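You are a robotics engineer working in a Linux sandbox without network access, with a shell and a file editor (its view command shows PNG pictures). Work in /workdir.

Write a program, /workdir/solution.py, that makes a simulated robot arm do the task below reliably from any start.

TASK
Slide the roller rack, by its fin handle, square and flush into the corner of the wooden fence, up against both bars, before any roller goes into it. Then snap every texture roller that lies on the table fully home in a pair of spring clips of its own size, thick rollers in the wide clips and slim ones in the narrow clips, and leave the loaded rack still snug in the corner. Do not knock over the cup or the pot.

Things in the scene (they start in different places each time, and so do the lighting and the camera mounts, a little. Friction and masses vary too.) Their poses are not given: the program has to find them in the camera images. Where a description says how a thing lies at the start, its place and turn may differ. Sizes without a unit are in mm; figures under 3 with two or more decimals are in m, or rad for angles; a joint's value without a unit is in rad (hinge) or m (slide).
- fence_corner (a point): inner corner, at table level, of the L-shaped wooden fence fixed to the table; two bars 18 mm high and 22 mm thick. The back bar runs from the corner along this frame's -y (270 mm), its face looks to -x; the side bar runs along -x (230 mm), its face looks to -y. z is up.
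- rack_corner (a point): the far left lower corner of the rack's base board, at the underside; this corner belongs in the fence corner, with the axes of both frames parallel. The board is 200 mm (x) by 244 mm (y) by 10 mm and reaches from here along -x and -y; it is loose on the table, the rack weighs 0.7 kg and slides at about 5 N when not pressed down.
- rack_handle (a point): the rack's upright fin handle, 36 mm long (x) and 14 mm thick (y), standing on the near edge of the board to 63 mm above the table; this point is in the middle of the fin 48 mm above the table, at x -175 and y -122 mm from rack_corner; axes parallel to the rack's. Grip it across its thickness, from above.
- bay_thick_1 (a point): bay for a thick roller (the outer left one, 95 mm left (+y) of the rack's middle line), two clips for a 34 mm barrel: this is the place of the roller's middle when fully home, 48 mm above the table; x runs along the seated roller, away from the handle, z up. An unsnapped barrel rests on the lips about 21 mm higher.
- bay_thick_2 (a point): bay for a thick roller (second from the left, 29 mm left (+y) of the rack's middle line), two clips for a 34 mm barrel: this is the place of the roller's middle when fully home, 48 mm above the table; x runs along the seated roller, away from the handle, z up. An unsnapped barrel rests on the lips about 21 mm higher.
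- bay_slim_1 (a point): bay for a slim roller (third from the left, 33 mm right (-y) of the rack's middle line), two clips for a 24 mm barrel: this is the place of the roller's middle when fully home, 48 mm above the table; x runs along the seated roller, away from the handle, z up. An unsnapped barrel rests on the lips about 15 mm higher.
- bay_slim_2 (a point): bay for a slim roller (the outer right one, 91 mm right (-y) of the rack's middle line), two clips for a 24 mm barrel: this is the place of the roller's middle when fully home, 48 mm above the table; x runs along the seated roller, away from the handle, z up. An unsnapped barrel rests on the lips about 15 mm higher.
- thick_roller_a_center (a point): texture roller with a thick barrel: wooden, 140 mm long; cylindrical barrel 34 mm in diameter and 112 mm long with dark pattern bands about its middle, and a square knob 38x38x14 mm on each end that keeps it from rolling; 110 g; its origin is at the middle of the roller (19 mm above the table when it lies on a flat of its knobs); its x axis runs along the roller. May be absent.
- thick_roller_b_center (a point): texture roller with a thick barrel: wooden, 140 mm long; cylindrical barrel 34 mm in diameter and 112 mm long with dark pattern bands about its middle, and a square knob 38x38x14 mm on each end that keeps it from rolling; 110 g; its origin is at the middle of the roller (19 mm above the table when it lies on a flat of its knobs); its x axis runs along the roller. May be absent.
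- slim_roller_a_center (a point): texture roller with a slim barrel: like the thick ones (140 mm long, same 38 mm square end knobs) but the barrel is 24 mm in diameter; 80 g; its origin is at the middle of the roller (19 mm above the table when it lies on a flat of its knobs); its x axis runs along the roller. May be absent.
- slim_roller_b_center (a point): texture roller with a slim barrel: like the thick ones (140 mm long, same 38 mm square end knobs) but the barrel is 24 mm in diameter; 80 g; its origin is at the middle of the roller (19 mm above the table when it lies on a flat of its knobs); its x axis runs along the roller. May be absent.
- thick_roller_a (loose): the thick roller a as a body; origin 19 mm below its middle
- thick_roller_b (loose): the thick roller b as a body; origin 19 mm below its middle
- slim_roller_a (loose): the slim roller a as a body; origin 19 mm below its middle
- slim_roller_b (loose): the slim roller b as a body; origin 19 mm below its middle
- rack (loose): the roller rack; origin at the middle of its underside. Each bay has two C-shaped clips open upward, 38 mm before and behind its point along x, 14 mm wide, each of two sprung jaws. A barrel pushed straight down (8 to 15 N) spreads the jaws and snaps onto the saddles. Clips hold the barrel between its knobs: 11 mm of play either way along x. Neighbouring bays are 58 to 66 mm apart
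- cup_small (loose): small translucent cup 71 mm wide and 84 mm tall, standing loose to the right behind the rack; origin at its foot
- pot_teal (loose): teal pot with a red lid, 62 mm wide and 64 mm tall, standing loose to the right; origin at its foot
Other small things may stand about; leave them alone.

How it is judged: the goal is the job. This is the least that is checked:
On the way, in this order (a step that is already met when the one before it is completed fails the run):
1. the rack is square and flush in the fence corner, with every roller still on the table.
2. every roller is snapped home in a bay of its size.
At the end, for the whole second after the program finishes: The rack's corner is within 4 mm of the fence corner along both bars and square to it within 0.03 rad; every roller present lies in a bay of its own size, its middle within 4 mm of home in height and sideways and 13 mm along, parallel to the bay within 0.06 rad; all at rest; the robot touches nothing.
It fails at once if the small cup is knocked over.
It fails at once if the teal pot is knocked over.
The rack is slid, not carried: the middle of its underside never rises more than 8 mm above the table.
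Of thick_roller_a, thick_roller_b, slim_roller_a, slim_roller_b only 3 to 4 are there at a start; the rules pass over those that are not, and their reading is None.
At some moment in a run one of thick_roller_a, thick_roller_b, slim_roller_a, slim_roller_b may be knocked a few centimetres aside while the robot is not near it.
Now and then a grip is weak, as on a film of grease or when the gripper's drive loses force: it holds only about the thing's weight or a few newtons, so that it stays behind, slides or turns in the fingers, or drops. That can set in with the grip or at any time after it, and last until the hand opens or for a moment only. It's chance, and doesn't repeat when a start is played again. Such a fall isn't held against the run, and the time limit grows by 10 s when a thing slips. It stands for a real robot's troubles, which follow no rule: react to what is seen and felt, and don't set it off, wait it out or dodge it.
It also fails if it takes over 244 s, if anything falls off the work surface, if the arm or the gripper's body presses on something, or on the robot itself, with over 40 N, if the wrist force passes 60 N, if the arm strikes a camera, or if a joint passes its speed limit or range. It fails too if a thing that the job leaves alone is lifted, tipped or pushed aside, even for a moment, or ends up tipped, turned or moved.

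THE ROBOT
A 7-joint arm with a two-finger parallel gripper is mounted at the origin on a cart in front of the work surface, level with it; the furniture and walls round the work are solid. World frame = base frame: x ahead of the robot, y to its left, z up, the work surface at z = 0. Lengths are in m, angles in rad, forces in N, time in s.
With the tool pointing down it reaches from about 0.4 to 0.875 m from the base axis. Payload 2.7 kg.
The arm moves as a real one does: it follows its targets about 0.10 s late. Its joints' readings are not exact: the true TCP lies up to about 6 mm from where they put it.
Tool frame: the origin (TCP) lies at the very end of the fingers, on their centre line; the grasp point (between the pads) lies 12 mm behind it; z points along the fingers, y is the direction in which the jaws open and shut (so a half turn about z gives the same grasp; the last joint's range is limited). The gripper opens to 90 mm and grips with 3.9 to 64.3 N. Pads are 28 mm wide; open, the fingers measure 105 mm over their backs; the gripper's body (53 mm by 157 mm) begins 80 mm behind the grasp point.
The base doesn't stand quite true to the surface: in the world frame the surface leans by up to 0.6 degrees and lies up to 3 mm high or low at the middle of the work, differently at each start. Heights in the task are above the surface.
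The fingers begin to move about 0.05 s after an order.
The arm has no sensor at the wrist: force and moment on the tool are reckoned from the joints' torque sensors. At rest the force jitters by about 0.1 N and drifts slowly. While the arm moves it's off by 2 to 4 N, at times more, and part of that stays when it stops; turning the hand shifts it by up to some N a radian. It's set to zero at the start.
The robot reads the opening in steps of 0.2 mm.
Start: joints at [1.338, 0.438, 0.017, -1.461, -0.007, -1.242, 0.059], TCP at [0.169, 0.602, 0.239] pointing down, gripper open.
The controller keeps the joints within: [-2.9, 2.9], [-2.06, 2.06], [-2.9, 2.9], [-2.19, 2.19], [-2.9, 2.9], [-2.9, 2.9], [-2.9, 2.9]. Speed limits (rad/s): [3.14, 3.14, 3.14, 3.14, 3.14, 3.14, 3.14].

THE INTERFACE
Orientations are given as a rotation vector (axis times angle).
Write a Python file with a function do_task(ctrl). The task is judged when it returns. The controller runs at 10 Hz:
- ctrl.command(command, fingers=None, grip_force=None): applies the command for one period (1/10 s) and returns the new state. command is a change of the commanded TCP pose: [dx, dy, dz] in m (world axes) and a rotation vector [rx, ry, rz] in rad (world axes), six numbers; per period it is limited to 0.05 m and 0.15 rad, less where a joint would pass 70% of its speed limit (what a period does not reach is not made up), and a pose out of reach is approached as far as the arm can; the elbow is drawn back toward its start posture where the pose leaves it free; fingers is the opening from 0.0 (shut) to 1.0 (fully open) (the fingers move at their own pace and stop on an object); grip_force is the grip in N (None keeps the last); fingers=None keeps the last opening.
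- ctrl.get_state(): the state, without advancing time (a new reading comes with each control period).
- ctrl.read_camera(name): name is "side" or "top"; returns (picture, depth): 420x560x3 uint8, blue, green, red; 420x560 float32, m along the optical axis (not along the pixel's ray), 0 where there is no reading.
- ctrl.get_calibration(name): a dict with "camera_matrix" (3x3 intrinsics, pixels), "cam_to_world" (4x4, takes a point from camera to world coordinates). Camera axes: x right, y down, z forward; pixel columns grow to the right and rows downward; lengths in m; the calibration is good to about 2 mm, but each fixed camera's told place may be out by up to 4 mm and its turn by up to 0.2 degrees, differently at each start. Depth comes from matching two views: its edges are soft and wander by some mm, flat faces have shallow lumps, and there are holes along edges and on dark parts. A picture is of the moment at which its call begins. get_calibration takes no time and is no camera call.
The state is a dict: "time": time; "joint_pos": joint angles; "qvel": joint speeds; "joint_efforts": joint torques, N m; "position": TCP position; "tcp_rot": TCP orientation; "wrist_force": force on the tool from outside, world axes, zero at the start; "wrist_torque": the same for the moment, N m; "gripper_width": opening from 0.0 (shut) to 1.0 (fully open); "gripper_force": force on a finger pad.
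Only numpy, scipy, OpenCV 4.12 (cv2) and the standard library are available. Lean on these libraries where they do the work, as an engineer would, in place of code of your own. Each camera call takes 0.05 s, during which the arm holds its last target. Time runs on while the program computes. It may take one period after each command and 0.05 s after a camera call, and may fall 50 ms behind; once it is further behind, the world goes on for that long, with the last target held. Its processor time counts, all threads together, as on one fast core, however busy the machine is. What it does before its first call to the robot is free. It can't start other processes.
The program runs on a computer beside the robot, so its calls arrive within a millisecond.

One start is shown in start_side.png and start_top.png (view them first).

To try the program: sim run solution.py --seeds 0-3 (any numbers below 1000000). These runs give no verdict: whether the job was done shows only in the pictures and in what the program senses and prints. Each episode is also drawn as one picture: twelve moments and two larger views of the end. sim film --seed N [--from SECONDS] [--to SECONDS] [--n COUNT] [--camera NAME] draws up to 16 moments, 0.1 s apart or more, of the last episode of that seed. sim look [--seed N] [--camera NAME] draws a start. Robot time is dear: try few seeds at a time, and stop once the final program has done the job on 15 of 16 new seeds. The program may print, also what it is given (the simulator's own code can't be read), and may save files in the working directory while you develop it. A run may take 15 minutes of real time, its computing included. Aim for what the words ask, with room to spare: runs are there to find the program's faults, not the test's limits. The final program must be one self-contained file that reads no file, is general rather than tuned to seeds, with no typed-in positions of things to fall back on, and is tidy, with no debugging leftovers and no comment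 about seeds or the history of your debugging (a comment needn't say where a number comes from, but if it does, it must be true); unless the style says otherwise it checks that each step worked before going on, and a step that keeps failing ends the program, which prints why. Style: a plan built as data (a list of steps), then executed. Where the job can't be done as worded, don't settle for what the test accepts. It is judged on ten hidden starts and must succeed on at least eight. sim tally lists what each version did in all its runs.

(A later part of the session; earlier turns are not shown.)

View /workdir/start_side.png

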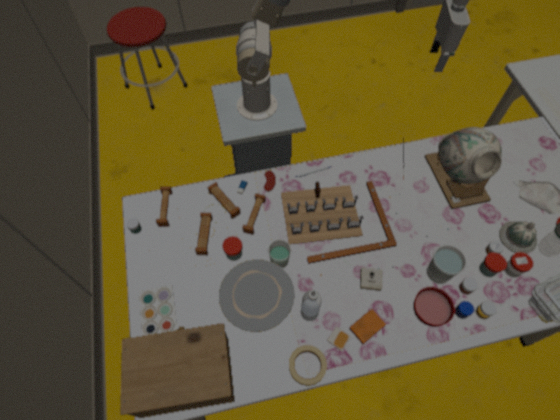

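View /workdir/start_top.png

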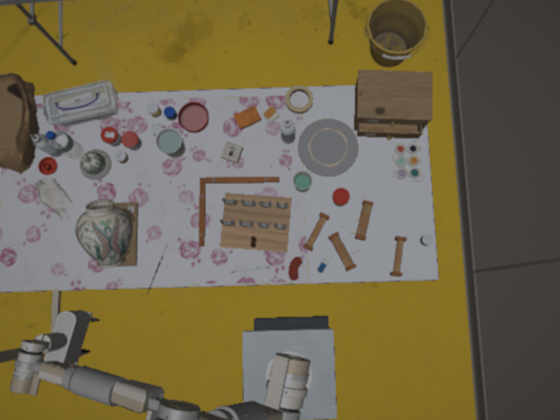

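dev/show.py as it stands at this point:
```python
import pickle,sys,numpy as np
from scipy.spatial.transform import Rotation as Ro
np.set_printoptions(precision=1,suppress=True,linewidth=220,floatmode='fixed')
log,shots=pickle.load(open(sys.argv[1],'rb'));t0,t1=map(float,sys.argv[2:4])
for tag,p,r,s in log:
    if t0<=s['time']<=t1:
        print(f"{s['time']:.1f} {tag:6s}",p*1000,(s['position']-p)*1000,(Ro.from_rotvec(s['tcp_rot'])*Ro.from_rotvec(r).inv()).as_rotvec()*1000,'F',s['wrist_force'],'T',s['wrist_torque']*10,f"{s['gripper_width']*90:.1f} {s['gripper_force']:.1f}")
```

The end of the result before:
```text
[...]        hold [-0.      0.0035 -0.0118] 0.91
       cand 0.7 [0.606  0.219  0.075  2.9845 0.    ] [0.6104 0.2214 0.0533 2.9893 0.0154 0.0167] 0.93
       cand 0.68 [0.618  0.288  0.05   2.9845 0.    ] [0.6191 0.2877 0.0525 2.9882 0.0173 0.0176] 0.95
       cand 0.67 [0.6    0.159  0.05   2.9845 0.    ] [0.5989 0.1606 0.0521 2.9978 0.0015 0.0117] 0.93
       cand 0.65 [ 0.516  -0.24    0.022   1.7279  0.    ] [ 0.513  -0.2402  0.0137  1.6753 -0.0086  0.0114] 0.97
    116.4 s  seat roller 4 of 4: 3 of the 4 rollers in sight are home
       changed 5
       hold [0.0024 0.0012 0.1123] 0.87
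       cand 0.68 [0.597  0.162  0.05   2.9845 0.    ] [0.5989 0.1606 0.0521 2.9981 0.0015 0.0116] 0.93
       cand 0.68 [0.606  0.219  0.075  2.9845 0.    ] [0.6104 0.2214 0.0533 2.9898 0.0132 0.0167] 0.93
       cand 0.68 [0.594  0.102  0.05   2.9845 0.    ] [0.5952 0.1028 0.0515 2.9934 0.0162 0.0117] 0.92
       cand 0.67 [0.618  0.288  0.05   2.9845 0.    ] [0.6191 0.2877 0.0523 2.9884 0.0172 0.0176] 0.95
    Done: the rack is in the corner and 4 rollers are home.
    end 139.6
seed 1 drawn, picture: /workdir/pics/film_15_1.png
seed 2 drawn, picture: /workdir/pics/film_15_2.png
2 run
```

```bash
cd /workdir; sed -i 's/{tag:6s}/{tag[:22]:22s}/' dev/show.py; python3 dev/show.py data/r314069/log.pkl 29.8 33 | cut -c1-170; echo;  python3 dev/show.py data/r280108/log.pkl 61.5 66.5 | cut -c1-170; echo; python3 dev/show.py data/r280108/log.pkl 7 17 | cut -c1-170
```

View /workdir/pics/film_15_2.png

```text
29.9 grasp/feel             [ 554.5 -123.5   14.2] [0.2 0.4 2.6] [-1.5 -0.8 -0.0] F [-3.5  3.9  0.3] T [ 0.7  0.8 -2.1] 64.0 0.0
30.0 grasp/feel             [ 554.5 -123.5   12.4] [0.2 0.4 2.6] [-1.5 -0.8 -0.0] F [-3.6  4.2 -0.0] T [ 0.9  0.8 -2.0] 64.0 0.0
30.1 grasp/feel             [ 554.5 -123.5   10.6] [0.2 0.4 2.6] [-1.5 -0.8 -0.0] F [-4.4  3.6  0.8] T [ 0.3  0.9 -2.8] 64.0 0.0
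30.2 grasp/feel             [ 554.5 -123.5    8.8] [0.2 0.4 2.6] [-1.5 -0.8 -0.0] F [-4.8  4.1  0.7] T [ 0.2  1.0 -2.9] 64.0 0.0
30.3 grasp/feel             [ 554.5 -123.5    7.0] [0.2 0.4 2.6] [-1.5 -0.8 -0.0] F [-4.3  4.7  0.1] T [ 0.9  1.0 -2.3] 64.0 0.0
30.4 grasp/feel             [ 554.5 -123.5    5.2] [0.2 0.4 2.6] [-1.5 -0.8 -0.0] F [-4.3  5.1  0.3] T [ 0.8  1.0 -2.4] 64.0 0.0
30.5 grasp/feel             [ 554.5 -123.5    3.4] [0.2 0.4 2.6] [-1.5 -0.8 -0.0] F [-3.6  5.6  0.1] T [ 1.1  0.8 -1.7] 64.0 0.0
30.6 grasp/feel             [ 554.5 -123.5    1.6] [0.2 0.4 2.6] [-1.5 -0.8 -0.0] F [-3.7  5.8  0.3] T [ 1.1  0.8 -1.7] 64.0 0.0
30.7 grasp/feel             [ 554.5 -123.5   -0.2] [0.2 0.4 3.5] [-1.4 -0.6 -0.0] F [-8.0  8.0 17.4] T [ 7.4  8.8 -1.6] 64.0 8.5
30.8 grasp/ease             [ 554.5 -123.5    6.3] [ 0.2  0.4 -3.0] [-1.4 -0.2 -0.1] F [-11.0   9.7  24.8] T [11.7 14.5 -1.3] 64.0 12.4
30.9 seat_roller/grasp      [ 554.5 -123.5    6.3] [ 0.2  0.4 -2.9] [-1.9  0.1  0.3] F [-6.5  7.3  9.2] T [ 6.0  5.4 -0.8] 64.0 4.5
31.0 seat_roller/grasp      [ 554.5 -123.5    6.3] [ 0.2  0.4 -2.9] [-1.9  0.7  0.5] F [-6.3  7.4 12.6] T [ 7.2  3.7 -0.7] 64.0 6.3
31.1 grasp/close            [ 554.5 -123.5    6.3] [ 0.9  0.9 -3.0] [-1.4 -0.3  0.4] F [2.6 7.0 9.3] T [  5.6 -13.4  -2.3] 61.5 4.7
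31.2 grasp/close            [ 554.5 -123.5    6.3] [ 1.1  1.6 -3.0] [-0.8 -0.2  1.3] F [0.1 7.7 8.5] T [ 7.4 -9.0 -2.1] 51.0 4.6
31.3 grasp/close            [ 554.5 -123.5    6.3] [ 1.3  1.7 -3.0] [-0.7 -0.3  1.5] F [-0.3  7.7  8.6] T [ 7.4 -8.1 -2.2] 39.2 4.5
31.4 grasp/close            [ 554.5 -123.5    6.3] [ 1.4  1.7 -2.9] [-0.7 -0.2  1.6] F [-1.2  7.5  8.4] T [ 7.6 -6.5 -2.1] 33.8 30.4
31.5 grasp/close            [ 554.5 -123.5    6.3] [ 1.4  1.7 -2.9] [-0.6 -0.1  1.5] F [-2.9  8.2  9.0] T [ 8.5 -2.6 -2.0] 33.6 31.1
31.6 carry_to_bay/move      [ 554.5 -123.5    8.0] [ 1.1  0.6 -4.6] [-2.0  0.3  1.0] F [-4.3  5.3  2.7] T [ 2.5  0.5 -2.5] 34.0 5.6
31.7 release/ease           [ 554.5 -123.5    4.4] [-0.3 -0.5 -1.0] [-2.8  2.5 -0.2] F [-8.4  3.2  6.7] T [-2.6  8.0 -2.4] 36.7 3.6
31.8 withdraw/release       [ 554.5 -123.5    4.4] [-4.4 -3.0 -0.9] [-5.1 10.9  0.1] F [-20.2  -1.7  23.9] T [-10.5  30.6  -1.8] 46.5 12.4
31.9 withdraw/release       [ 554.5 -123.5    4.4] [-5.6 -3.8 -0.8] [-4.8 12.1 -1.9] F [-19.7   1.7  21.2] T [-3.5 28.0 -1.7] 49.4 11.0
32.0 withdraw/release       [ 554.5 -123.5    4.4] [-5.8 -3.9 -0.8] [-4.7 12.2 -2.9] F [-18.8   3.0  20.2] T [-1.2 27.0 -1.3] 49.7 10.6
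32.1 release/move           [ 554.5 -123.5    7.8] [-5.7 -3.8 -4.0] [-4.4 11.6 -4.0] F [-14.3   2.0   7.4] T [-4.0 17.8 -2.4] 49.9 4.2
32.2 release/move           [ 554.5 -123.5   17.6] [ -3.7  -0.9 -12.3] [-1.9  7.3 -1.5] F [-5.6  4.9 -2.6] T [ 2.6  1.1 -4.0] 49.9 0.0
32.3 release/move           [ 550.8 -124.4   10.3] [0.2 0.9 1.0] [-0.7  4.7 -1.1] F [-5.3  3.5 -0.5] T [ 1.8  1.3 -3.5] 49.9 0.0

61.5 grasp/feel             [ 538.6 -417.5   36.7] [0.4 0.3 3.5] [-2.4 -1.0 -0.0] F [-2.5 -1.3  1.2] T [ 0.5 -0.3  1.3] 64.0 0.0
61.6 grasp/feel             [ 538.6 -417.5   34.9] [0.3 0.3 3.0] [-2.0 -0.4 -0.0] F [-2.1 -1.6  1.0] T [ 0.5 -0.1  1.4] 64.0 0.0
61.8 grasp/feel             [ 538.6 -417.5   33.1] [0.2 0.4 2.7] [-1.8 -0.1 -0.0] F [-2.7 -1.5  1.0] T [ 0.5 -0.3  1.5] 64.0 0.0
61.9 grasp/feel             [ 538.6 -417.5   31.3] [0.2 0.4 2.6] [-1.7  0.1 -0.0] F [-2.6 -0.7  1.0] T [ 0.2 -0.4  0.8] 64.0 0.0
62.0 grasp/feel             [ 538.6 -417.5   29.5] [0.2 0.4 2.6] [-1.7  0.1 -0.0] F [-2.8 -1.1  1.3] T [ 0.4 -0.3  1.1] 64.0 0.0
62.0 grasp/feel             [ 538.6 -417.5   27.7] [0.2 0.4 2.6] [-1.7  0.1 -0.0] F [-2.0 -0.5  0.8] T [ 0.1 -0.1  0.6] 64.0 0.0
62.1 grasp/feel             [ 538.6 -417.5   25.9] [0.2 0.4 2.6] [-1.7  0.1 -0.0] F [-1.5 -0.0  1.2] T [-0.2  0.3  0.2] 64.0 0.0
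62.2 grasp/feel             [ 538.6 -417.5   24.1] [0.2 0.4 2.6] [-1.7  0.1 -0.0] F [-1.7  0.4  1.3] T [-0.2  0.3 -0.2] 64.0 0.0
62.4 grasp/feel             [ 538.6 -417.5   22.3] [0.2 0.4 2.6] [-1.7  0.1 -0.0] F [-1.6  0.3  1.2] T [-0.3  0.3 -0.1] 64.0 0.0
62.5 grasp/feel             [ 538.6 -417.5   20.5] [0.2 0.4 2.6] [-1.7  0.1 -0.0] F [-1.0 -0.0  1.2] T [-0.1  0.4  0.1] 64.0 0.0
62.5 grasp/feel             [ 538.6 -417.5   18.7] [0.2 0.4 2.6] [-1.7  0.1 -0.0] F [-1.3  0.1  1.3] T [-0.1  0.4  0.1] 64.0 0.0
62.6 grasp/feel             [ 538.6 -417.5   16.9] [0.2 0.4 2.6] [-1.7  0.1 -0.0] F [-2.0 -0.7  1.7] T [0.3 0.4 0.8] 64.0 0.0
62.8 grasp/feel             [ 538.6 -417.5   15.1] [0.2 0.4 2.6] [-1.7  0.1 -0.0] F [-1.9 -1.0  1.2] T [0.3 0.1 0.9] 64.0 0.0
62.9 grasp/feel             [ 538.6 -417.5   13.3] [0.2 0.4 2.6] [-1.7  0.1 -0.0] F [-1.7 -0.8  0.3] T [ 0.2 -0.4  0.9] 64.0 0.0
63.0 grasp/feel             [ 538.6 -417.5   11.5] [0.2 0.4 2.6] [-1.7  0.1 -0.0] F [-1.3 -0.3  0.7] T [-0.0 -0.1  0.5] 64.0 0.0
63.0 grasp/feel             [ 538.6 -417.5    9.7] [0.2 0.4 2.6] [-1.7  0.1 -0.0] F [-1.2  0.0  1.2] T [-0.1  0.4  0.1] 64.0 0.0
63.1 grasp/feel             [ 538.6 -417.5    7.9] [0.2 0.4 2.6] [-1.7  0.1 -0.0] F [-1.4  0.2  1.3] T [-0.2  0.2 -0.1] 64.0 0.0
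63.2 grasp/feel             [ 538.6 -417.5    6.1] [0.2 0.4 2.6] [-1.7  0.1 -0.0] F [-1.2  0.5  1.4] T [-0.3  0.6 -0.2] 64.0 0.0
63.4 grasp/feel             [ 538.6 -417.5    4.3] [0.2 0.4 2.6] [-1.7  0.1 -0.0] F [-0.7  0.3  0.9] T [-0.3  0.2 -0.3] 64.0 0.0
63.5 grasp/feel             [ 538.6 -417.5    2.5] [0.2 0.4 2.6] [-1.7  0.1 -0.0] F [-0.5 -0.0  1.5] T [-0.1  0.8  0.1] 64.0 0.0
63.5 grasp/feel             [ 538.6 -417.5    0.7] [0.2 0.4 2.6] [-1.7  0.1 -0.0] F [ 0.0 -0.9  1.5] T [0.3 1.1 0.7] 64.0 0.0
63.6 grasp/feel             [ 538.6 -417.5   -1.1] [0.2 0.4 2.6] [-1.7  0.1 -0.0] F [-0.2 -1.3  1.7] T [0.5 0.9 1.1] 64.0 0.1
63.8 grasp/feel             [ 538.6 -417.5   -2.9] [0.2 0.3 4.2] [-1.6  0.4  0.5] F [-4.2  2.4 15.7] T [9.5 4.5 2.4] 64.0 7.2
63.9 grasp/ease             [ 538.6 -417.5    4.3] [ 0.2  0.3 -3.0] [-1.6  0.6  0.8] F [-6.7  4.8 20.5] T [14.2  8.1  3.2] 64.0 9.6
64.0 seat_roller/grasp      [ 538.6 -417.5    4.3] [ 0.2  0.3 -3.0] [-1.4  1.0  0.5] F [-4.3  2.4 14.2] T [8.9 4.8 2.4] 64.0 6.4
64.0 seat_roller/grasp      [ 538.6 -417.5    4.3] [ 0.2  0.3 -3.0] [-1.2  1.5  0.6] F [-4.2  2.6 16.6] T [8.8 3.3 2.4] 64.0 7.6
64.2 grasp/close            [ 538.6 -417.5    4.3] [ 1.3  0.4 -3.0] [-1.4 -0.4 -0.1] F [ 7.2 -3.7  9.5] T [ -4.2 -19.1   0.4] 61.5 4.0
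64.2 grasp/close            [ 538.6 -417.5    4.3] [ 3.3  1.0 -3.1] [-2.0 -4.0  1.1] F [ 8.4 -3.6 10.9] T [ -3.9 -23.7   0.6] 51.0 5.0
64.3 grasp/close            [ 538.6 -417.5    4.3] [ 4.0  1.6 -3.2] [-1.6 -4.7  2.1] F [ 6.3 -2.0  9.1] T [ -0.8 -18.5   0.8] 39.2 4.0
64.5 grasp/close            [ 538.6 -417.5    4.3] [ 4.2  1.6 -3.2] [-1.5 -4.7  2.3] F [ 6.1 -1.7  9.9] T [  0.3 -17.6   1.0] 33.6 30.1
64.5 grasp/close            [ 538.6 -417.5    4.3] [ 4.2  1.6 -3.2] [-1.4 -4.6  2.2] F [ 4.7 -0.5 10.1] T [  2.8 -14.5   1.3] 33.6 31.1
64.7 carry_to_bay/move      [ 538.6 -417.5    6.1] [ 4.2  1.6 -4.9] [-1.3 -4.6  2.2] F [3.8 0.1 6.0] T [  3.4 -11.9   1.4] 33.6 30.9
64.8 carry_to_bay/move      [ 538.6 -417.5   11.1] [ 1.8  1.6 -9.4] [0.3 0.9 2.2] F [-0.9 -2.5  0.0] T [0.8 1.1 1.9] 33.6 30.0
64.8 carry_to_bay/move      [ 538.6 -417.5   19.1] [ -1.5   1.8 -12.9] [2.7 6.2 0.2] F [-0.9 -1.3 -1.3] T [ 0.3 -0.4  1.1] 33.6 30.0
65.0 carry_to_bay/move      [ 538.6 -417.5   29.6] [ -3.4   1.8 -14.1] [ 2.7  7.5 -1.0] F [-1.1 -1.9 -1.4] T [ 0.5 -0.5  1.4] 33.6 30.0
65.0 carry_to_bay/move      [ 538.6 -417.5   41.8] [ -4.3   2.2 -14.6] [ 2.9  8.0 -1.3] F [-1.4 -0.7 -2.3] T [ 0.2 -0.8  0.7] 33.6 30.0
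65.2 carry_to_bay/move      [ 538.6 -417.5   54.8] [ -2.1   1.6 -13.5] [ 0.9  4.0 -0.4] F [-1.1  0.5 -2.8] T [-0.5 -1.8 -0.3] 33.6 30.0
65.2 carry_to_bay/move      [ 538.6 -417.5   67.9] [ -0.7   0.9 -12.1] [-0.8  1.4 -0.1] F [-1.9  1.8 -3.7] T [-1.3 -2.7 -1.2] 33.6 30.0
65.3 carry_to_bay/move      [ 537.8 -416.6   60.8] [ 1.4 -1.0  6.0] [-4.0 -2.7  0.0] F [-2.9  1.6 -0.8] T [-1.6 -3.1 -1.2] 33.6 30.0
65.5 release/ease           [ 537.8 -416.6   67.8] [ 1.8 -0.8 -0.6] [-4.1 -3.5 -0.2] F [-2.8  0.8 -0.6] T [-1.3 -2.7 -0.7] 36.3 0.0
65.5 withdraw/release       [ 537.8 -416.6   67.8] [ 1.2 -0.3  0.6] [-3.1 -1.8  0.1] F [-3.6  0.6 -0.9] T [-0.5 -2.1  0.0] 46.3 0.0
65.7 withdraw/release       [ 537.8 -416.6   67.8] [ 0.9 -0.2  1.2] [-2.8 -1.1  0.0] F [-3.2  0.7 -1.0] T [-0.6 -2.2 -0.2] 49.2 0.0
65.8 withdraw/release       [ 537.8 -416.6   67.8] [ 0.9 -0.2  1.2] [-2.6 -0.9 -0.0] F [-3.1  0.7 -1.4] T [-0.6 -2.3 -0.1] 49.5 0.0
65.8 release/move           [ 537.8 -416.6   71.7] [ 0.6  0.1 -2.3] [-1.9 -0.1 -0.0] F [-3.0  0.1 -1.7] T [-0.6 -2.7  0.2] 49.5 0.0
66.0 release/move           [ 537.8 -416.6   82.8] [ -1.0   1.2 -10.0] [ 0.3  3.0 -0.0] F [-2.0  1.1 -2.2] T [-1.1 -2.3 -0.8] 49.5 0.0
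66.0 release/move           [ 537.8 -416.6   99.3] [ -2.3   2.1 -16.5] [ 2.3  5.6 -0.1] F [-1.5  1.3 -3.4] T [-0.8 -2.1 -0.7] 49.5 0.0
66.2 release/move           [ 537.8 -416.6  118.9] [ -1.2   1.3 -18.5] [ 0.4  3.2 -0.0] F [-1.6  0.2 -1.6] T [-0.4 -1.9  0.1] 49.5 0.0
66.2 release/move           [ 537.8 -416.6  138.5] [ -0.6   0.9 -18.1] [-0.9  1.4 -0.0] F [-2.4 -0.2 -2.7] T [-0.6 -3.1  0.1] 49.5 0.0
66.3 release/move           [ 537.8 -416.6  155.0] [ -0.4   0.7 -15.2] [-1.7  0.4  0.0] F [-1.9  0.4  0.0] T [-0.4 -1.0 -0.1] 49.5 0.0
66.5 release/move           [ 537.8 -416.6  166.1] [-0.1  0.5 -9.7] [-2.5 -0.6  0.0] F [-2.9 -1.4  0.2] T [ 0.3 -1.3  1.2] 49.5 0.0

7.0 slide_rack/settle      [457.3 177.0  80.0] [-0.0  1.4  1.0] [ 2.5 -1.3 -2.5] F [-1.1 -1.3  0.4] T [ 0.2 -0.3 -0.1] 43.9 0.0
7.1 slide_rack/feel        [457.3 177.0  78.2] [0.0 1.0 2.2] [ 1.0 -1.2 -1.4] F [-1.2 -1.4  0.5] T [ 0.1 -0.4 -0.3] 43.9 0.0
7.2 slide_rack/feel        [457.3 177.0  76.4] [0.2 0.9 3.0] [ 1.1 -2.2 -0.9] F [-2.0 -1.4  0.7] T [-0.1 -0.7 -1.0] 43.9 0.0
7.3 slide_rack/feel        [457.3 177.0  74.6] [0.3 0.8 3.3] [ 0.9 -2.6 -0.6] F [-2.2 -0.8  0.3] T [-0.2 -0.8 -1.2] 43.9 0.0
7.4 slide_rack/feel        [457.3 177.0  72.8] [0.2 0.6 3.0] [ 0.3 -2.2 -0.4] F [-1.7 -0.4  0.9] T [-0.6 -0.5 -1.1] 43.9 0.0
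7.5 slide_rack/feel        [457.3 177.0  71.0] [0.2 0.5 2.8] [-0.1 -1.8 -0.3] F [-2.0 -0.8  0.6] T [-0.2 -0.8 -1.3] 43.9 0.0
7.6 slide_rack/feel        [457.3 177.0  69.2] [0.2 0.5 2.7] [-0.4 -1.7 -0.2] F [-2.5 -0.7  0.4] T [-0.2 -1.0 -1.6] 43.9 0.0
7.7 slide_rack/feel        [457.3 177.0  67.4] [0.2 0.4 2.6] [-0.5 -1.6 -0.1] F [-2.2 -0.9 -0.0] T [ 0.2 -1.0 -1.3] 43.9 0.0
7.8 slide_rack/feel        [457.3 177.0  65.6] [0.2 0.4 2.6] [-0.6 -1.6 -0.1] F [-2.2 -0.9 -0.1] T [ 0.2 -1.0 -1.3] 43.9 0.0
7.9 slide_rack/feel        [457.3 177.0  63.8] [0.2 0.4 2.6] [-0.6 -1.6 -0.1] F [-2.3 -1.4  0.1] T [ 0.4 -1.0 -1.1] 43.9 0.0
8.0 slide_rack/feel        [457.3 177.0  62.0] [0.2 0.4 2.6] [-0.6 -1.6 -0.0] F [-1.8 -1.3  0.3] T [ 0.3 -0.8 -0.8] 43.9 0.0
8.1 slide_rack/feel        [457.3 177.0  60.2] [0.2 0.4 2.6] [-0.7 -1.6 -0.0] F [-2.1 -0.9  0.9] T [-0.4 -0.6 -1.1] 43.9 0.0
8.2 slide_rack/feel        [457.3 177.0  58.4] [0.2 0.4 2.6] [-0.7 -1.6 -0.0] F [-2.4 -1.0  0.7] T [-0.2 -0.9 -1.3] 43.9 0.0
8.3 slide_rack/feel        [457.3 177.0  56.6] [0.2 0.4 2.6] [-0.7 -1.6 -0.0] F [-2.1 -1.2  0.2] T [ 0.1 -0.8 -0.9] 43.9 0.0
8.4 slide_rack/feel        [457.3 177.0  54.8] [0.2 0.4 2.6] [-0.7 -1.6 -0.0] F [-1.5 -1.3  0.4] T [ 0.1 -0.5 -0.6] 43.9 0.0
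8.5 slide_rack/feel        [457.3 177.0  53.0] [0.2 0.4 2.6] [-0.7 -1.6 -0.0] F [-1.5 -1.3  0.5] T [ 0.3 -0.5 -0.5] 43.9 0.0
8.6 slide_rack/feel        [457.3 177.0  51.2] [0.2 0.4 2.6] [-0.7 -1.6 -0.0] F [-1.6 -2.2  0.4] T [ 0.6 -0.6 -0.3] 43.9 0.0
8.7 slide_rack/feel        [457.3 177.0  49.4] [0.2 0.4 2.6] [-0.7 -1.6 -0.0] F [-1.5 -1.9 -0.3] T [ 0.7 -0.7 -0.5] 43.9 0.0
8.8 slide_rack/feel        [457.3 177.0  47.6] [0.2 0.4 2.6] [-0.7 -1.6 -0.0] F [-1.0 -2.6  0.4] T [ 0.7 -0.4  0.2] 43.9 0.0
8.9 slide_rack/feel        [457.3 177.0  45.8] [0.2 0.4 2.6] [-0.7 -1.6 -0.0] F [-0.2 -2.0 -0.1] T [ 0.8 -0.3  0.5] 43.9 0.0
9.0 slide_rack/feel        [457.3 177.0  44.0] [0.2 0.4 2.6] [-0.7 -1.6 -0.0] F [-1.0 -2.0 -0.3] T [ 0.7 -0.5  0.1] 43.9 0.0
9.1 slide_rack/feel        [457.3 177.0  42.2] [0.2 0.4 2.6] [-0.7 -1.6 -0.0] F [-1.0 -2.1  0.0] T [ 0.6 -0.5  0.0] 43.9 0.0
9.2 slide_rack/feel        [457.3 177.0  40.4] [0.2 0.4 2.6] [-0.7 -1.6 -0.0] F [-1.1 -2.4 -0.1] T [ 0.9 -0.5  0.1] 43.9 0.0
9.3 slide_rack/feel        [457.3 177.0  38.6] [0.2 0.4 2.6] [-0.7 -1.6 -0.0] F [-1.1 -2.5 -0.1] T [ 1.0 -0.5  0.2] 43.9 0.0
9.4 slide_rack/feel        [457.3 177.0  36.8] [0.2 0.4 2.6] [-0.7 -1.6 -0.0] F [-1.3 -2.1  0.5] T [ 0.5 -0.6 -0.1] 43.9 0.0
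9.5 slide_rack/feel        [457.3 177.0  35.0] [0.2 0.4 2.6] [-0.7 -1.6 -0.0] F [-1.9 -3.1  0.7] T [ 0.7 -0.7 -0.3] 43.9 0.0
9.6 slide_rack/feel        [457.3 177.0  34.0] [0.1 0.4 1.9] [-0.7 -1.4 -0.0] F [-1.9 -2.5  1.2] T [ 0.0 -0.4 -0.5] 43.9 0.0
9.7 run_step/slide_rack    [457.3 177.0  34.0] [0.1 0.3 0.9] [-0.8 -1.3 -0.0] F [-1.9 -2.5  1.0] T [ 0.0 -0.4 -0.4] 43.9 0.0
9.8 run_step/slide_rack    [457.3 177.0  34.0] [0.1 0.3 0.7] [-0.9 -1.3 -0.0] F [-1.8 -2.3  1.3] T [-0.1 -0.4 -0.4] 43.9 0.0
9.9 slide_rack/close       [457.3 177.0  34.0] [0.1 0.3 0.6] [-1.0 -1.1 -0.0] F [-1.9 -2.4  0.9] T [ 0.2 -0.6 -0.5] 41.4 0.0
10.0 slide_rack/close       [457.3 177.0  33.5] [0.1 0.3 1.0] [-1.1 -1.0 -0.0] F [-2.0 -2.3  1.4] T [ 0.1 -0.5 -0.5] 30.9 0.0
10.1 slide_rack/close       [457.3 177.0  33.2] [0.1 0.3 1.0] [-0.9 -1.3 -0.0] F [-1.7 -2.5  0.8] T [ 0.3 -0.5 -0.3] 19.2 0.0
10.2 slide_rack/close       [457.3 177.0  33.1] [ 0.0 -0.2  1.0] [-1.3 -1.0 -2.1] F [-3.7 -2.7  9.0] T [ 2.6  2.8 -2.9] 13.9 39.8
10.3 slide_rack/close       [457.3 177.0  33.8] [ 0.0 -0.2  0.3] [-1.0 -0.7 -2.2] F [-5.8 -3.5 15.9] T [ 0.7  7.3 -2.7] 13.9 39.8
10.4 slide_rack/glide       [457.5 178.2  34.9] [-0.1 -1.5 -0.8] [ -1.8  -0.5 -12.3] F [-8.8 -4.8 22.5] T [-1.7 13.6 -3.9] 13.9 39.8
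10.5 slide_rack/glide       [457.7 179.5  35.9] [-0.3 -2.7 -1.9] [ -3.3  -0.0 -18.5] F [-7.4 -6.0 23.2] T [-4.1  8.9 -7.1] 14.1 40.0
10.6 slide_rack/glide       [457.9 180.8  36.5] [-0.2 -3.8 -2.4] [ -4.4  -0.5 -19.2] F [-2.6 -6.4 15.1] T [-3.6  0.2 -5.6] 14.1 40.0
10.7 slide_rack/glide       [458.1 182.1  36.1] [-0.3 -4.6 -2.0] [ -5.1  -0.7 -20.2] F [-2.2 -7.1 17.1] T [-6.0  0.4 -6.3] 14.1 40.0
10.8 slide_rack/glide       [458.2 183.4  36.1] [-0.3 -5.3 -2.0] [ -5.7  -0.7 -21.4] F [-2.2 -8.9 19.8] T [-7.1 -0.4 -7.2] 14.1 40.1
10.9 slide_rack/glide       [458.4 184.6  36.4] [-0.5 -5.9 -2.3] [ -6.1  -0.6 -21.8] F [-1.5 -9.7 19.0] T [-7.1 -1.5 -6.9] 14.1 40.1
11.0 slide_rack/glide       [458.6 185.9  36.5] [-0.8 -6.3 -2.4] [ -6.5  -0.3 -21.9] F [ -0.8 -10.9  19.4] T [-7.6 -2.4 -6.7] 14.1 40.1
11.1 slide_rack/glide       [458.8 187.2  36.6] [-1.0 -6.3 -2.4] [ -6.6   0.3 -21.9] F [ -1.3 -10.1  18.8] T [-8.5 -1.0 -6.5] 14.1 40.1
11.2 slide_rack/glide       [459.0 188.5  36.5] [-1.1 -6.4 -2.4] [ -6.7   0.6 -22.0] F [ -2.1 -10.1  19.4] T [-8.8 -0.9 -7.1] 14.1 40.1
11.3 slide_rack/glide       [459.2 189.7  36.6] [-1.1 -6.4 -2.4] [ -6.7   0.7 -22.1] F [ -2.1 -10.5  19.9] T [-9.2 -0.7 -7.0] 14.1 40.1
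11.4 slide_rack/glide       [459.4 191.0  36.6] [-1.1 -6.4 -2.5] [ -6.7   0.7 -22.1] F [ -2.6 -10.2  19.8] T [-9.3 -1.2 -7.6] 14.1 40.1
11.5 slide_rack/glide       [459.6 192.3  36.7] [-1.2 -6.4 -2.5] [ -6.7   0.7 -22.0] F [ -2.4 -10.7  19.0] T [-9.0 -1.3 -7.4] 14.1 40.1
11.6 slide_rack/glide       [459.7 193.6  36.6] [-1.2 -6.4 -2.4] [ -6.6   0.7 -22.1] F [-2.7 -9.8 18.5] T [-9.1 -1.5 -7.9] 14.1 40.1
11.7 slide_rack/glide       [459.9 194.9  36.5] [-1.2 -6.4 -2.3] [ -6.6   0.7 -22.1] F [ -2.1 -10.5  18.8] T [-9.2 -1.2 -7.4] 14.1 40.1
11.8 slide_rack/glide       [460.1 196.1  36.5] [-1.1 -6.4 -2.3] [ -6.4   0.5 -22.1] F [ -1.4 -10.3  19.3] T [-9.8 -0.9 -7.0] 14.1 40.1
11.9 slide_rack/glide       [460.3 197.4  36.6] [-1.1 -6.4 -2.3] [ -6.3   0.4 -22.0] F [ -1.5 -10.0  18.7] T [-9.8 -1.3 -7.1] 14.1 40.1
12.0 slide_rack/glide       [460.5 198.7  36.5] [-1.1 -6.3 -2.3] [ -6.1   0.3 -21.8] F [ -0.5 -10.3  17.8] T [-9.4 -1.2 -6.2] 14.1 40.0
12.1 slide_rack/glide       [460.7 200.0  36.4] [-1.2 -6.2 -2.1] [ -5.9   0.2 -21.6] F [-1.0 -9.6 16.2] T [-8.9 -1.7 -6.6] 14.1 40.0
12.2 slide_rack/glide       [460.9 201.3  36.2] [-1.2 -6.1 -1.9] [ -5.7   0.1 -21.5] F [-0.5 -9.6 16.2] T [-9.0 -1.4 -6.4] 14.1 40.0
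12.3 slide_rack/lean        [461.0 203.3  36.1] [-1.2 -6.6 -1.8] [ -5.2  -0.2 -12.6] F [-0.2 -9.1 12.5] T [-7.8 -1.4 -5.1] 14.1 39.9
12.4 slide_rack/lean        [461.2 205.2  35.7] [-1.3 -7.2 -1.3] [ -4.2  -0.3 -10.1] F [-0.5 -8.3  6.1] T [-5.5 -1.6 -3.6] 14.1 39.8
12.5 slide_rack/lean        [461.4 207.2  34.8] [-1.3 -7.6 -0.4] [-2.8 -0.6 -8.8] F [-0.3 -6.0 -1.9] T [-0.5 -1.2 -1.7] 13.9 39.8
12.6 slide_rack/lean        [461.6 209.2  33.6] [-1.0 -6.2  0.9] [-1.8 -0.5 -7.1] F [-1.9 -7.6  2.7] T [-3.7 -0.6 -2.7] 13.9 39.8
12.7 slide_rack/lean        [461.8 211.2  33.4] [-0.3 -5.0  1.0] [-1.3 -1.2 -6.3] F [-2.0 -8.6  6.4] T [-7.0  0.8 -3.3] 13.9 39.8
12.8 slide_rack/lean        [462.3 213.2  33.7] [ 0.0 -4.4  0.8] [-1.0 -2.2 -5.4] F [-2.8 -8.1  5.7] T [-6.6 -0.4 -4.3] 13.9 39.7
12.9 slide_rack/lean        [462.8 215.1  33.8] [-0.1 -4.0  0.7] [-0.8 -2.3 -4.3] F [-2.1 -8.3  3.7] T [-5.5 -1.2 -3.6] 13.9 39.7
13.0 slide_rack/lean        [463.2 217.1  33.6] [-0.2 -3.9  0.9] [-2.0 -1.5 -2.5] F [ -1.5 -12.8   4.3] T [-15.9  -1.8  -3.7] 13.9 39.8
13.1 slide_rack/lean        [463.6 219.0  33.6] [-0.6 -5.9  0.9] [-5.3  0.4 -2.4] F [ -2.8 -17.7   9.6] T [-24.2   0.0  -3.6] 14.1 39.9
13.2 slide_rack/lean        [463.9 221.0  34.1] [-1.0 -7.8  0.4] [-7.9  1.9 -3.2] F [ -3.2 -21.8   9.4] T [-31.6  -0.5  -3.6] 14.1 40.0
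13.3 slide_rack/lean        [464.3 223.0  34.4] [-1.4 -9.8  0.1] [-10.3   3.3  -4.0] F [ -2.8 -25.9   8.5] T [-38.5  -1.6  -3.2] 14.1 40.1
13.4 slide_rack/lean        [464.4 224.1  34.4] [ -1.6 -10.9   0.1] [-12.6   4.7  -4.7] F [ -3.4 -29.3   9.5] T [-43.7  -1.6  -2.9] 14.1 40.2
13.5 slide_rack/lean        [464.4 224.1  34.5] [ -1.6 -10.9  -0.0] [-13.7   5.5  -5.4] F [ -4.0 -29.6   9.7] T [-44.7  -1.1  -2.8] 14.1 40.2
13.6 slide_rack/lean        [464.4 224.0  34.6] [ -1.6 -10.9  -0.1] [-13.8   5.5  -5.9] F [ -3.6 -29.2   9.3] T [-43.4  -1.0  -2.5] 14.1 40.2
13.7 slide_rack/lean        [466.0 222.8  34.6] [-3.1 -9.6 -0.1] [-13.9   5.6  -5.9] F [ -3.9 -28.5   8.7] T [-42.4  -0.8  -2.5] 14.1 40.2
13.8 slide_rack/lean        [467.5 221.6  34.5] [-4.7 -8.4 -0.0] [-14.6   7.0  -5.6] F [ -5.3 -30.0  10.0] T [-44.8   1.7  -2.8] 14.1 40.3
13.9 slide_rack/lean        [469.1 220.3  34.6] [-6.1 -7.3 -0.1] [-15.0   8.6  -3.7] F [-10.5 -23.2  12.1] T [-31.0  12.6  -3.5] 14.1 40.3
14.0 slide_rack/lean        [470.7 219.1  34.9] [-7.6 -6.1 -0.4] [-15.2  10.9  -1.9] F [-14.4 -20.8  13.4] T [-26.7  18.7  -5.5] 14.1 40.4
14.1 slide_rack/lean        [472.2 217.8  35.2] [-9.1 -4.9 -0.7] [-15.1  13.2   0.3] F [-16.5 -18.3  14.0] T [-23.3  23.7  -6.0] 14.3 40.2
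14.2 slide_rack/lean        [473.8 216.6  35.4] [-9.3 -3.8 -0.8] [-14.1  12.7   1.2] F [-13.9 -16.4   9.0] T [-20.8  18.8  -6.1] 14.1 40.2
14.3 slide_rack/lean        [475.6 215.7  34.9] [-9.0 -3.2 -0.4] [-12.9  11.6   1.6] F [-14.0 -14.5   9.9] T [-19.8  18.8  -6.6] 14.1 40.1
14.4 slide_rack/lean        [477.5 215.1  34.8] [-8.9 -3.0 -0.3] [-12.1  11.0   1.8] F [-14.6 -14.0  11.6] T [-19.1  19.7  -6.7] 14.1 40.1
14.5 slide_rack/lean        [479.5 214.7  35.0] [-9.0 -2.8 -0.4] [-11.6  11.1   1.7] F [-14.7 -13.9  11.6] T [-19.2  19.8  -6.7] 14.1 40.0
14.6 slide_rack/lean        [481.4 214.4  35.0] [-9.0 -2.8 -0.4] [-11.2  11.2   1.3] F [-13.9 -13.3  11.7] T [-20.0  19.6  -6.2] 14.1 40.0
14.7 slide_rack/lean        [483.4 214.1  35.0] [-9.2 -2.7 -0.4] [-10.9  11.4   0.9] F [-13.9 -13.6  11.0] T [-19.9  19.5  -5.8] 14.1 40.0
14.8 slide_rack/lean        [485.4 213.8  35.0] [-9.3 -2.7 -0.4] [-10.6  11.8   0.4] F [-15.1 -13.9  11.4] T [-20.3  19.5  -6.3] 14.1 40.0
14.9 slide_rack/lean        [487.4 213.5  35.0] [-9.5 -2.7 -0.4] [-10.4  12.3  -0.1] F [-15.2 -13.8  11.9] T [-20.8  20.6  -5.8] 14.1 40.0
15.0 slide_rack/lean        [489.4 213.2  35.1] [-9.7 -2.6 -0.4] [-10.1  12.7  -0.6] F [-15.9 -13.8  12.6] T [-21.9  20.5  -6.2] 14.1 40.0
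15.1 slide_rack/lean        [491.3 212.9  35.2] [-9.8 -2.6 -0.5] [-9.8 13.1 -1.1] F [-16.6 -13.6  12.5] T [-22.5  20.3  -6.3] 14.1 40.0
15.2 slide_rack/lean        [493.3 212.6  35.2] [-9.9 -2.6 -0.5] [-9.6 13.3 -1.4] F [-16.1 -13.6  11.9] T [-21.9  20.1  -5.8] 14.1 40.0
15.3 slide_rack/lean        [495.3 212.3  35.2] [-9.7 -2.6 -0.5] [-9.8 12.9 -1.1] F [-16.0 -13.1  11.7] T [-22.2  20.2  -6.0] 14.1 40.0
15.4 slide_rack/lean        [497.3 212.0  35.1] [-9.8 -2.6 -0.4] [-9.8 13.0 -1.1] F [-15.4 -13.4  12.8] T [-22.7  20.9  -5.3] 14.1 40.0
15.5 slide_rack/lean        [499.2 211.7  35.2] [-9.7 -2.6 -0.5] [-9.8 13.0 -1.1] F [-16.0 -13.0  13.2] T [-23.6  20.5  -6.0] 14.1 40.0
15.6 slide_rack/lean        [501.2 211.4  35.3] [-9.7 -2.6 -0.6] [-9.8 12.8 -1.1] F [-15.8 -12.8  12.3] T [-23.4  19.8  -6.1] 14.1 40.0
15.7 slide_rack/lean        [503.2 211.1  35.3] [-9.6 -2.7 -0.5] [-9.8 12.8 -1.1] F [-15.6 -13.5  12.4] T [-23.0  19.8  -5.9] 14.1 40.0
15.8 slide_rack/lean        [505.2 210.8  35.2] [-9.6 -2.6 -0.5] [-9.8 12.8 -1.1] F [-16.1 -12.6  12.2] T [-23.2  19.9  -6.4] 14.1 40.0
15.9 slide_rack/lean        [507.2 210.5  35.2] [-9.6 -2.7 -0.5] [-9.8 12.8 -1.1] F [-16.5 -12.2  12.9] T [-23.7  20.1  -6.6] 14.1 40.0
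16.0 slide_rack/lean        [509.1 210.2  35.3] [-9.6 -2.7 -0.5] [-9.8 12.8 -1.1] F [-16.7 -12.7  13.6] T [-24.4  20.0  -6.7] 14.1 40.0
16.1 slide_rack/lean        [511.1 209.9  35.4] [-9.5 -2.7 -0.6] [-9.8 12.7 -1.1] F [-16.3 -12.7  12.3] T [-24.0  19.4  -6.6] 14.1 40.0
16.2 slide_rack/lean        [513.1 209.6  35.3] [-9.5 -2.7 -0.5] [-9.8 12.6 -1.2] F [-15.1 -13.5  12.6] T [-23.5  19.9  -5.6] 14.1 40.0
16.3 slide_rack/lean        [515.1 209.3  35.3] [-10.1  -2.6  -0.5] [-10.0  14.1  -1.2] F [-19.4 -11.5  16.5] T [-20.6  27.5  -6.2] 14.1 40.0
16.4 slide_rack/lean        [517.0 209.0  35.7] [-12.1  -2.3  -0.9] [-10.7  18.3  -0.7] F [-23.2 -11.6  19.1] T [-20.2  35.6  -6.6] 14.1 40.0
16.5 slide_rack/lean        [517.4 208.9  36.1] [-12.5  -2.2  -1.4] [-11.1  21.6  -0.3] F [-25.3 -11.6  18.8] T [-19.8  39.7  -6.6] 14.1 40.0
16.6 slide_rack/lean        [517.4 208.9  36.3] [-12.4  -2.2  -1.5] [-11.1  22.5  -0.2] F [-24.6 -11.5  17.1] T [-19.8  39.5  -6.2] 14.1 40.0
16.7 slide_rack/lean        [516.0 210.4  36.2] [-11.1  -3.7  -1.5] [-11.0  22.6  -0.1] F [-23.9 -12.4  17.2] T [-21.3  38.4  -6.1] 14.1 40.0
16.8 slide_rack/lean        [514.7 211.9  36.2] [-9.8 -5.2 -1.5] [-11.0  22.6  -1.3] F [-23.9 -12.4  17.2] T [-21.2  38.5  -5.5] 14.1 40.0
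16.9 slide_rack/lean        [513.4 213.4  36.2] [-8.4 -6.7 -1.4] [-11.4  22.4  -3.7] F [-23.8 -13.4  16.4] T [-21.9  37.9  -4.0] 14.1 40.1
```

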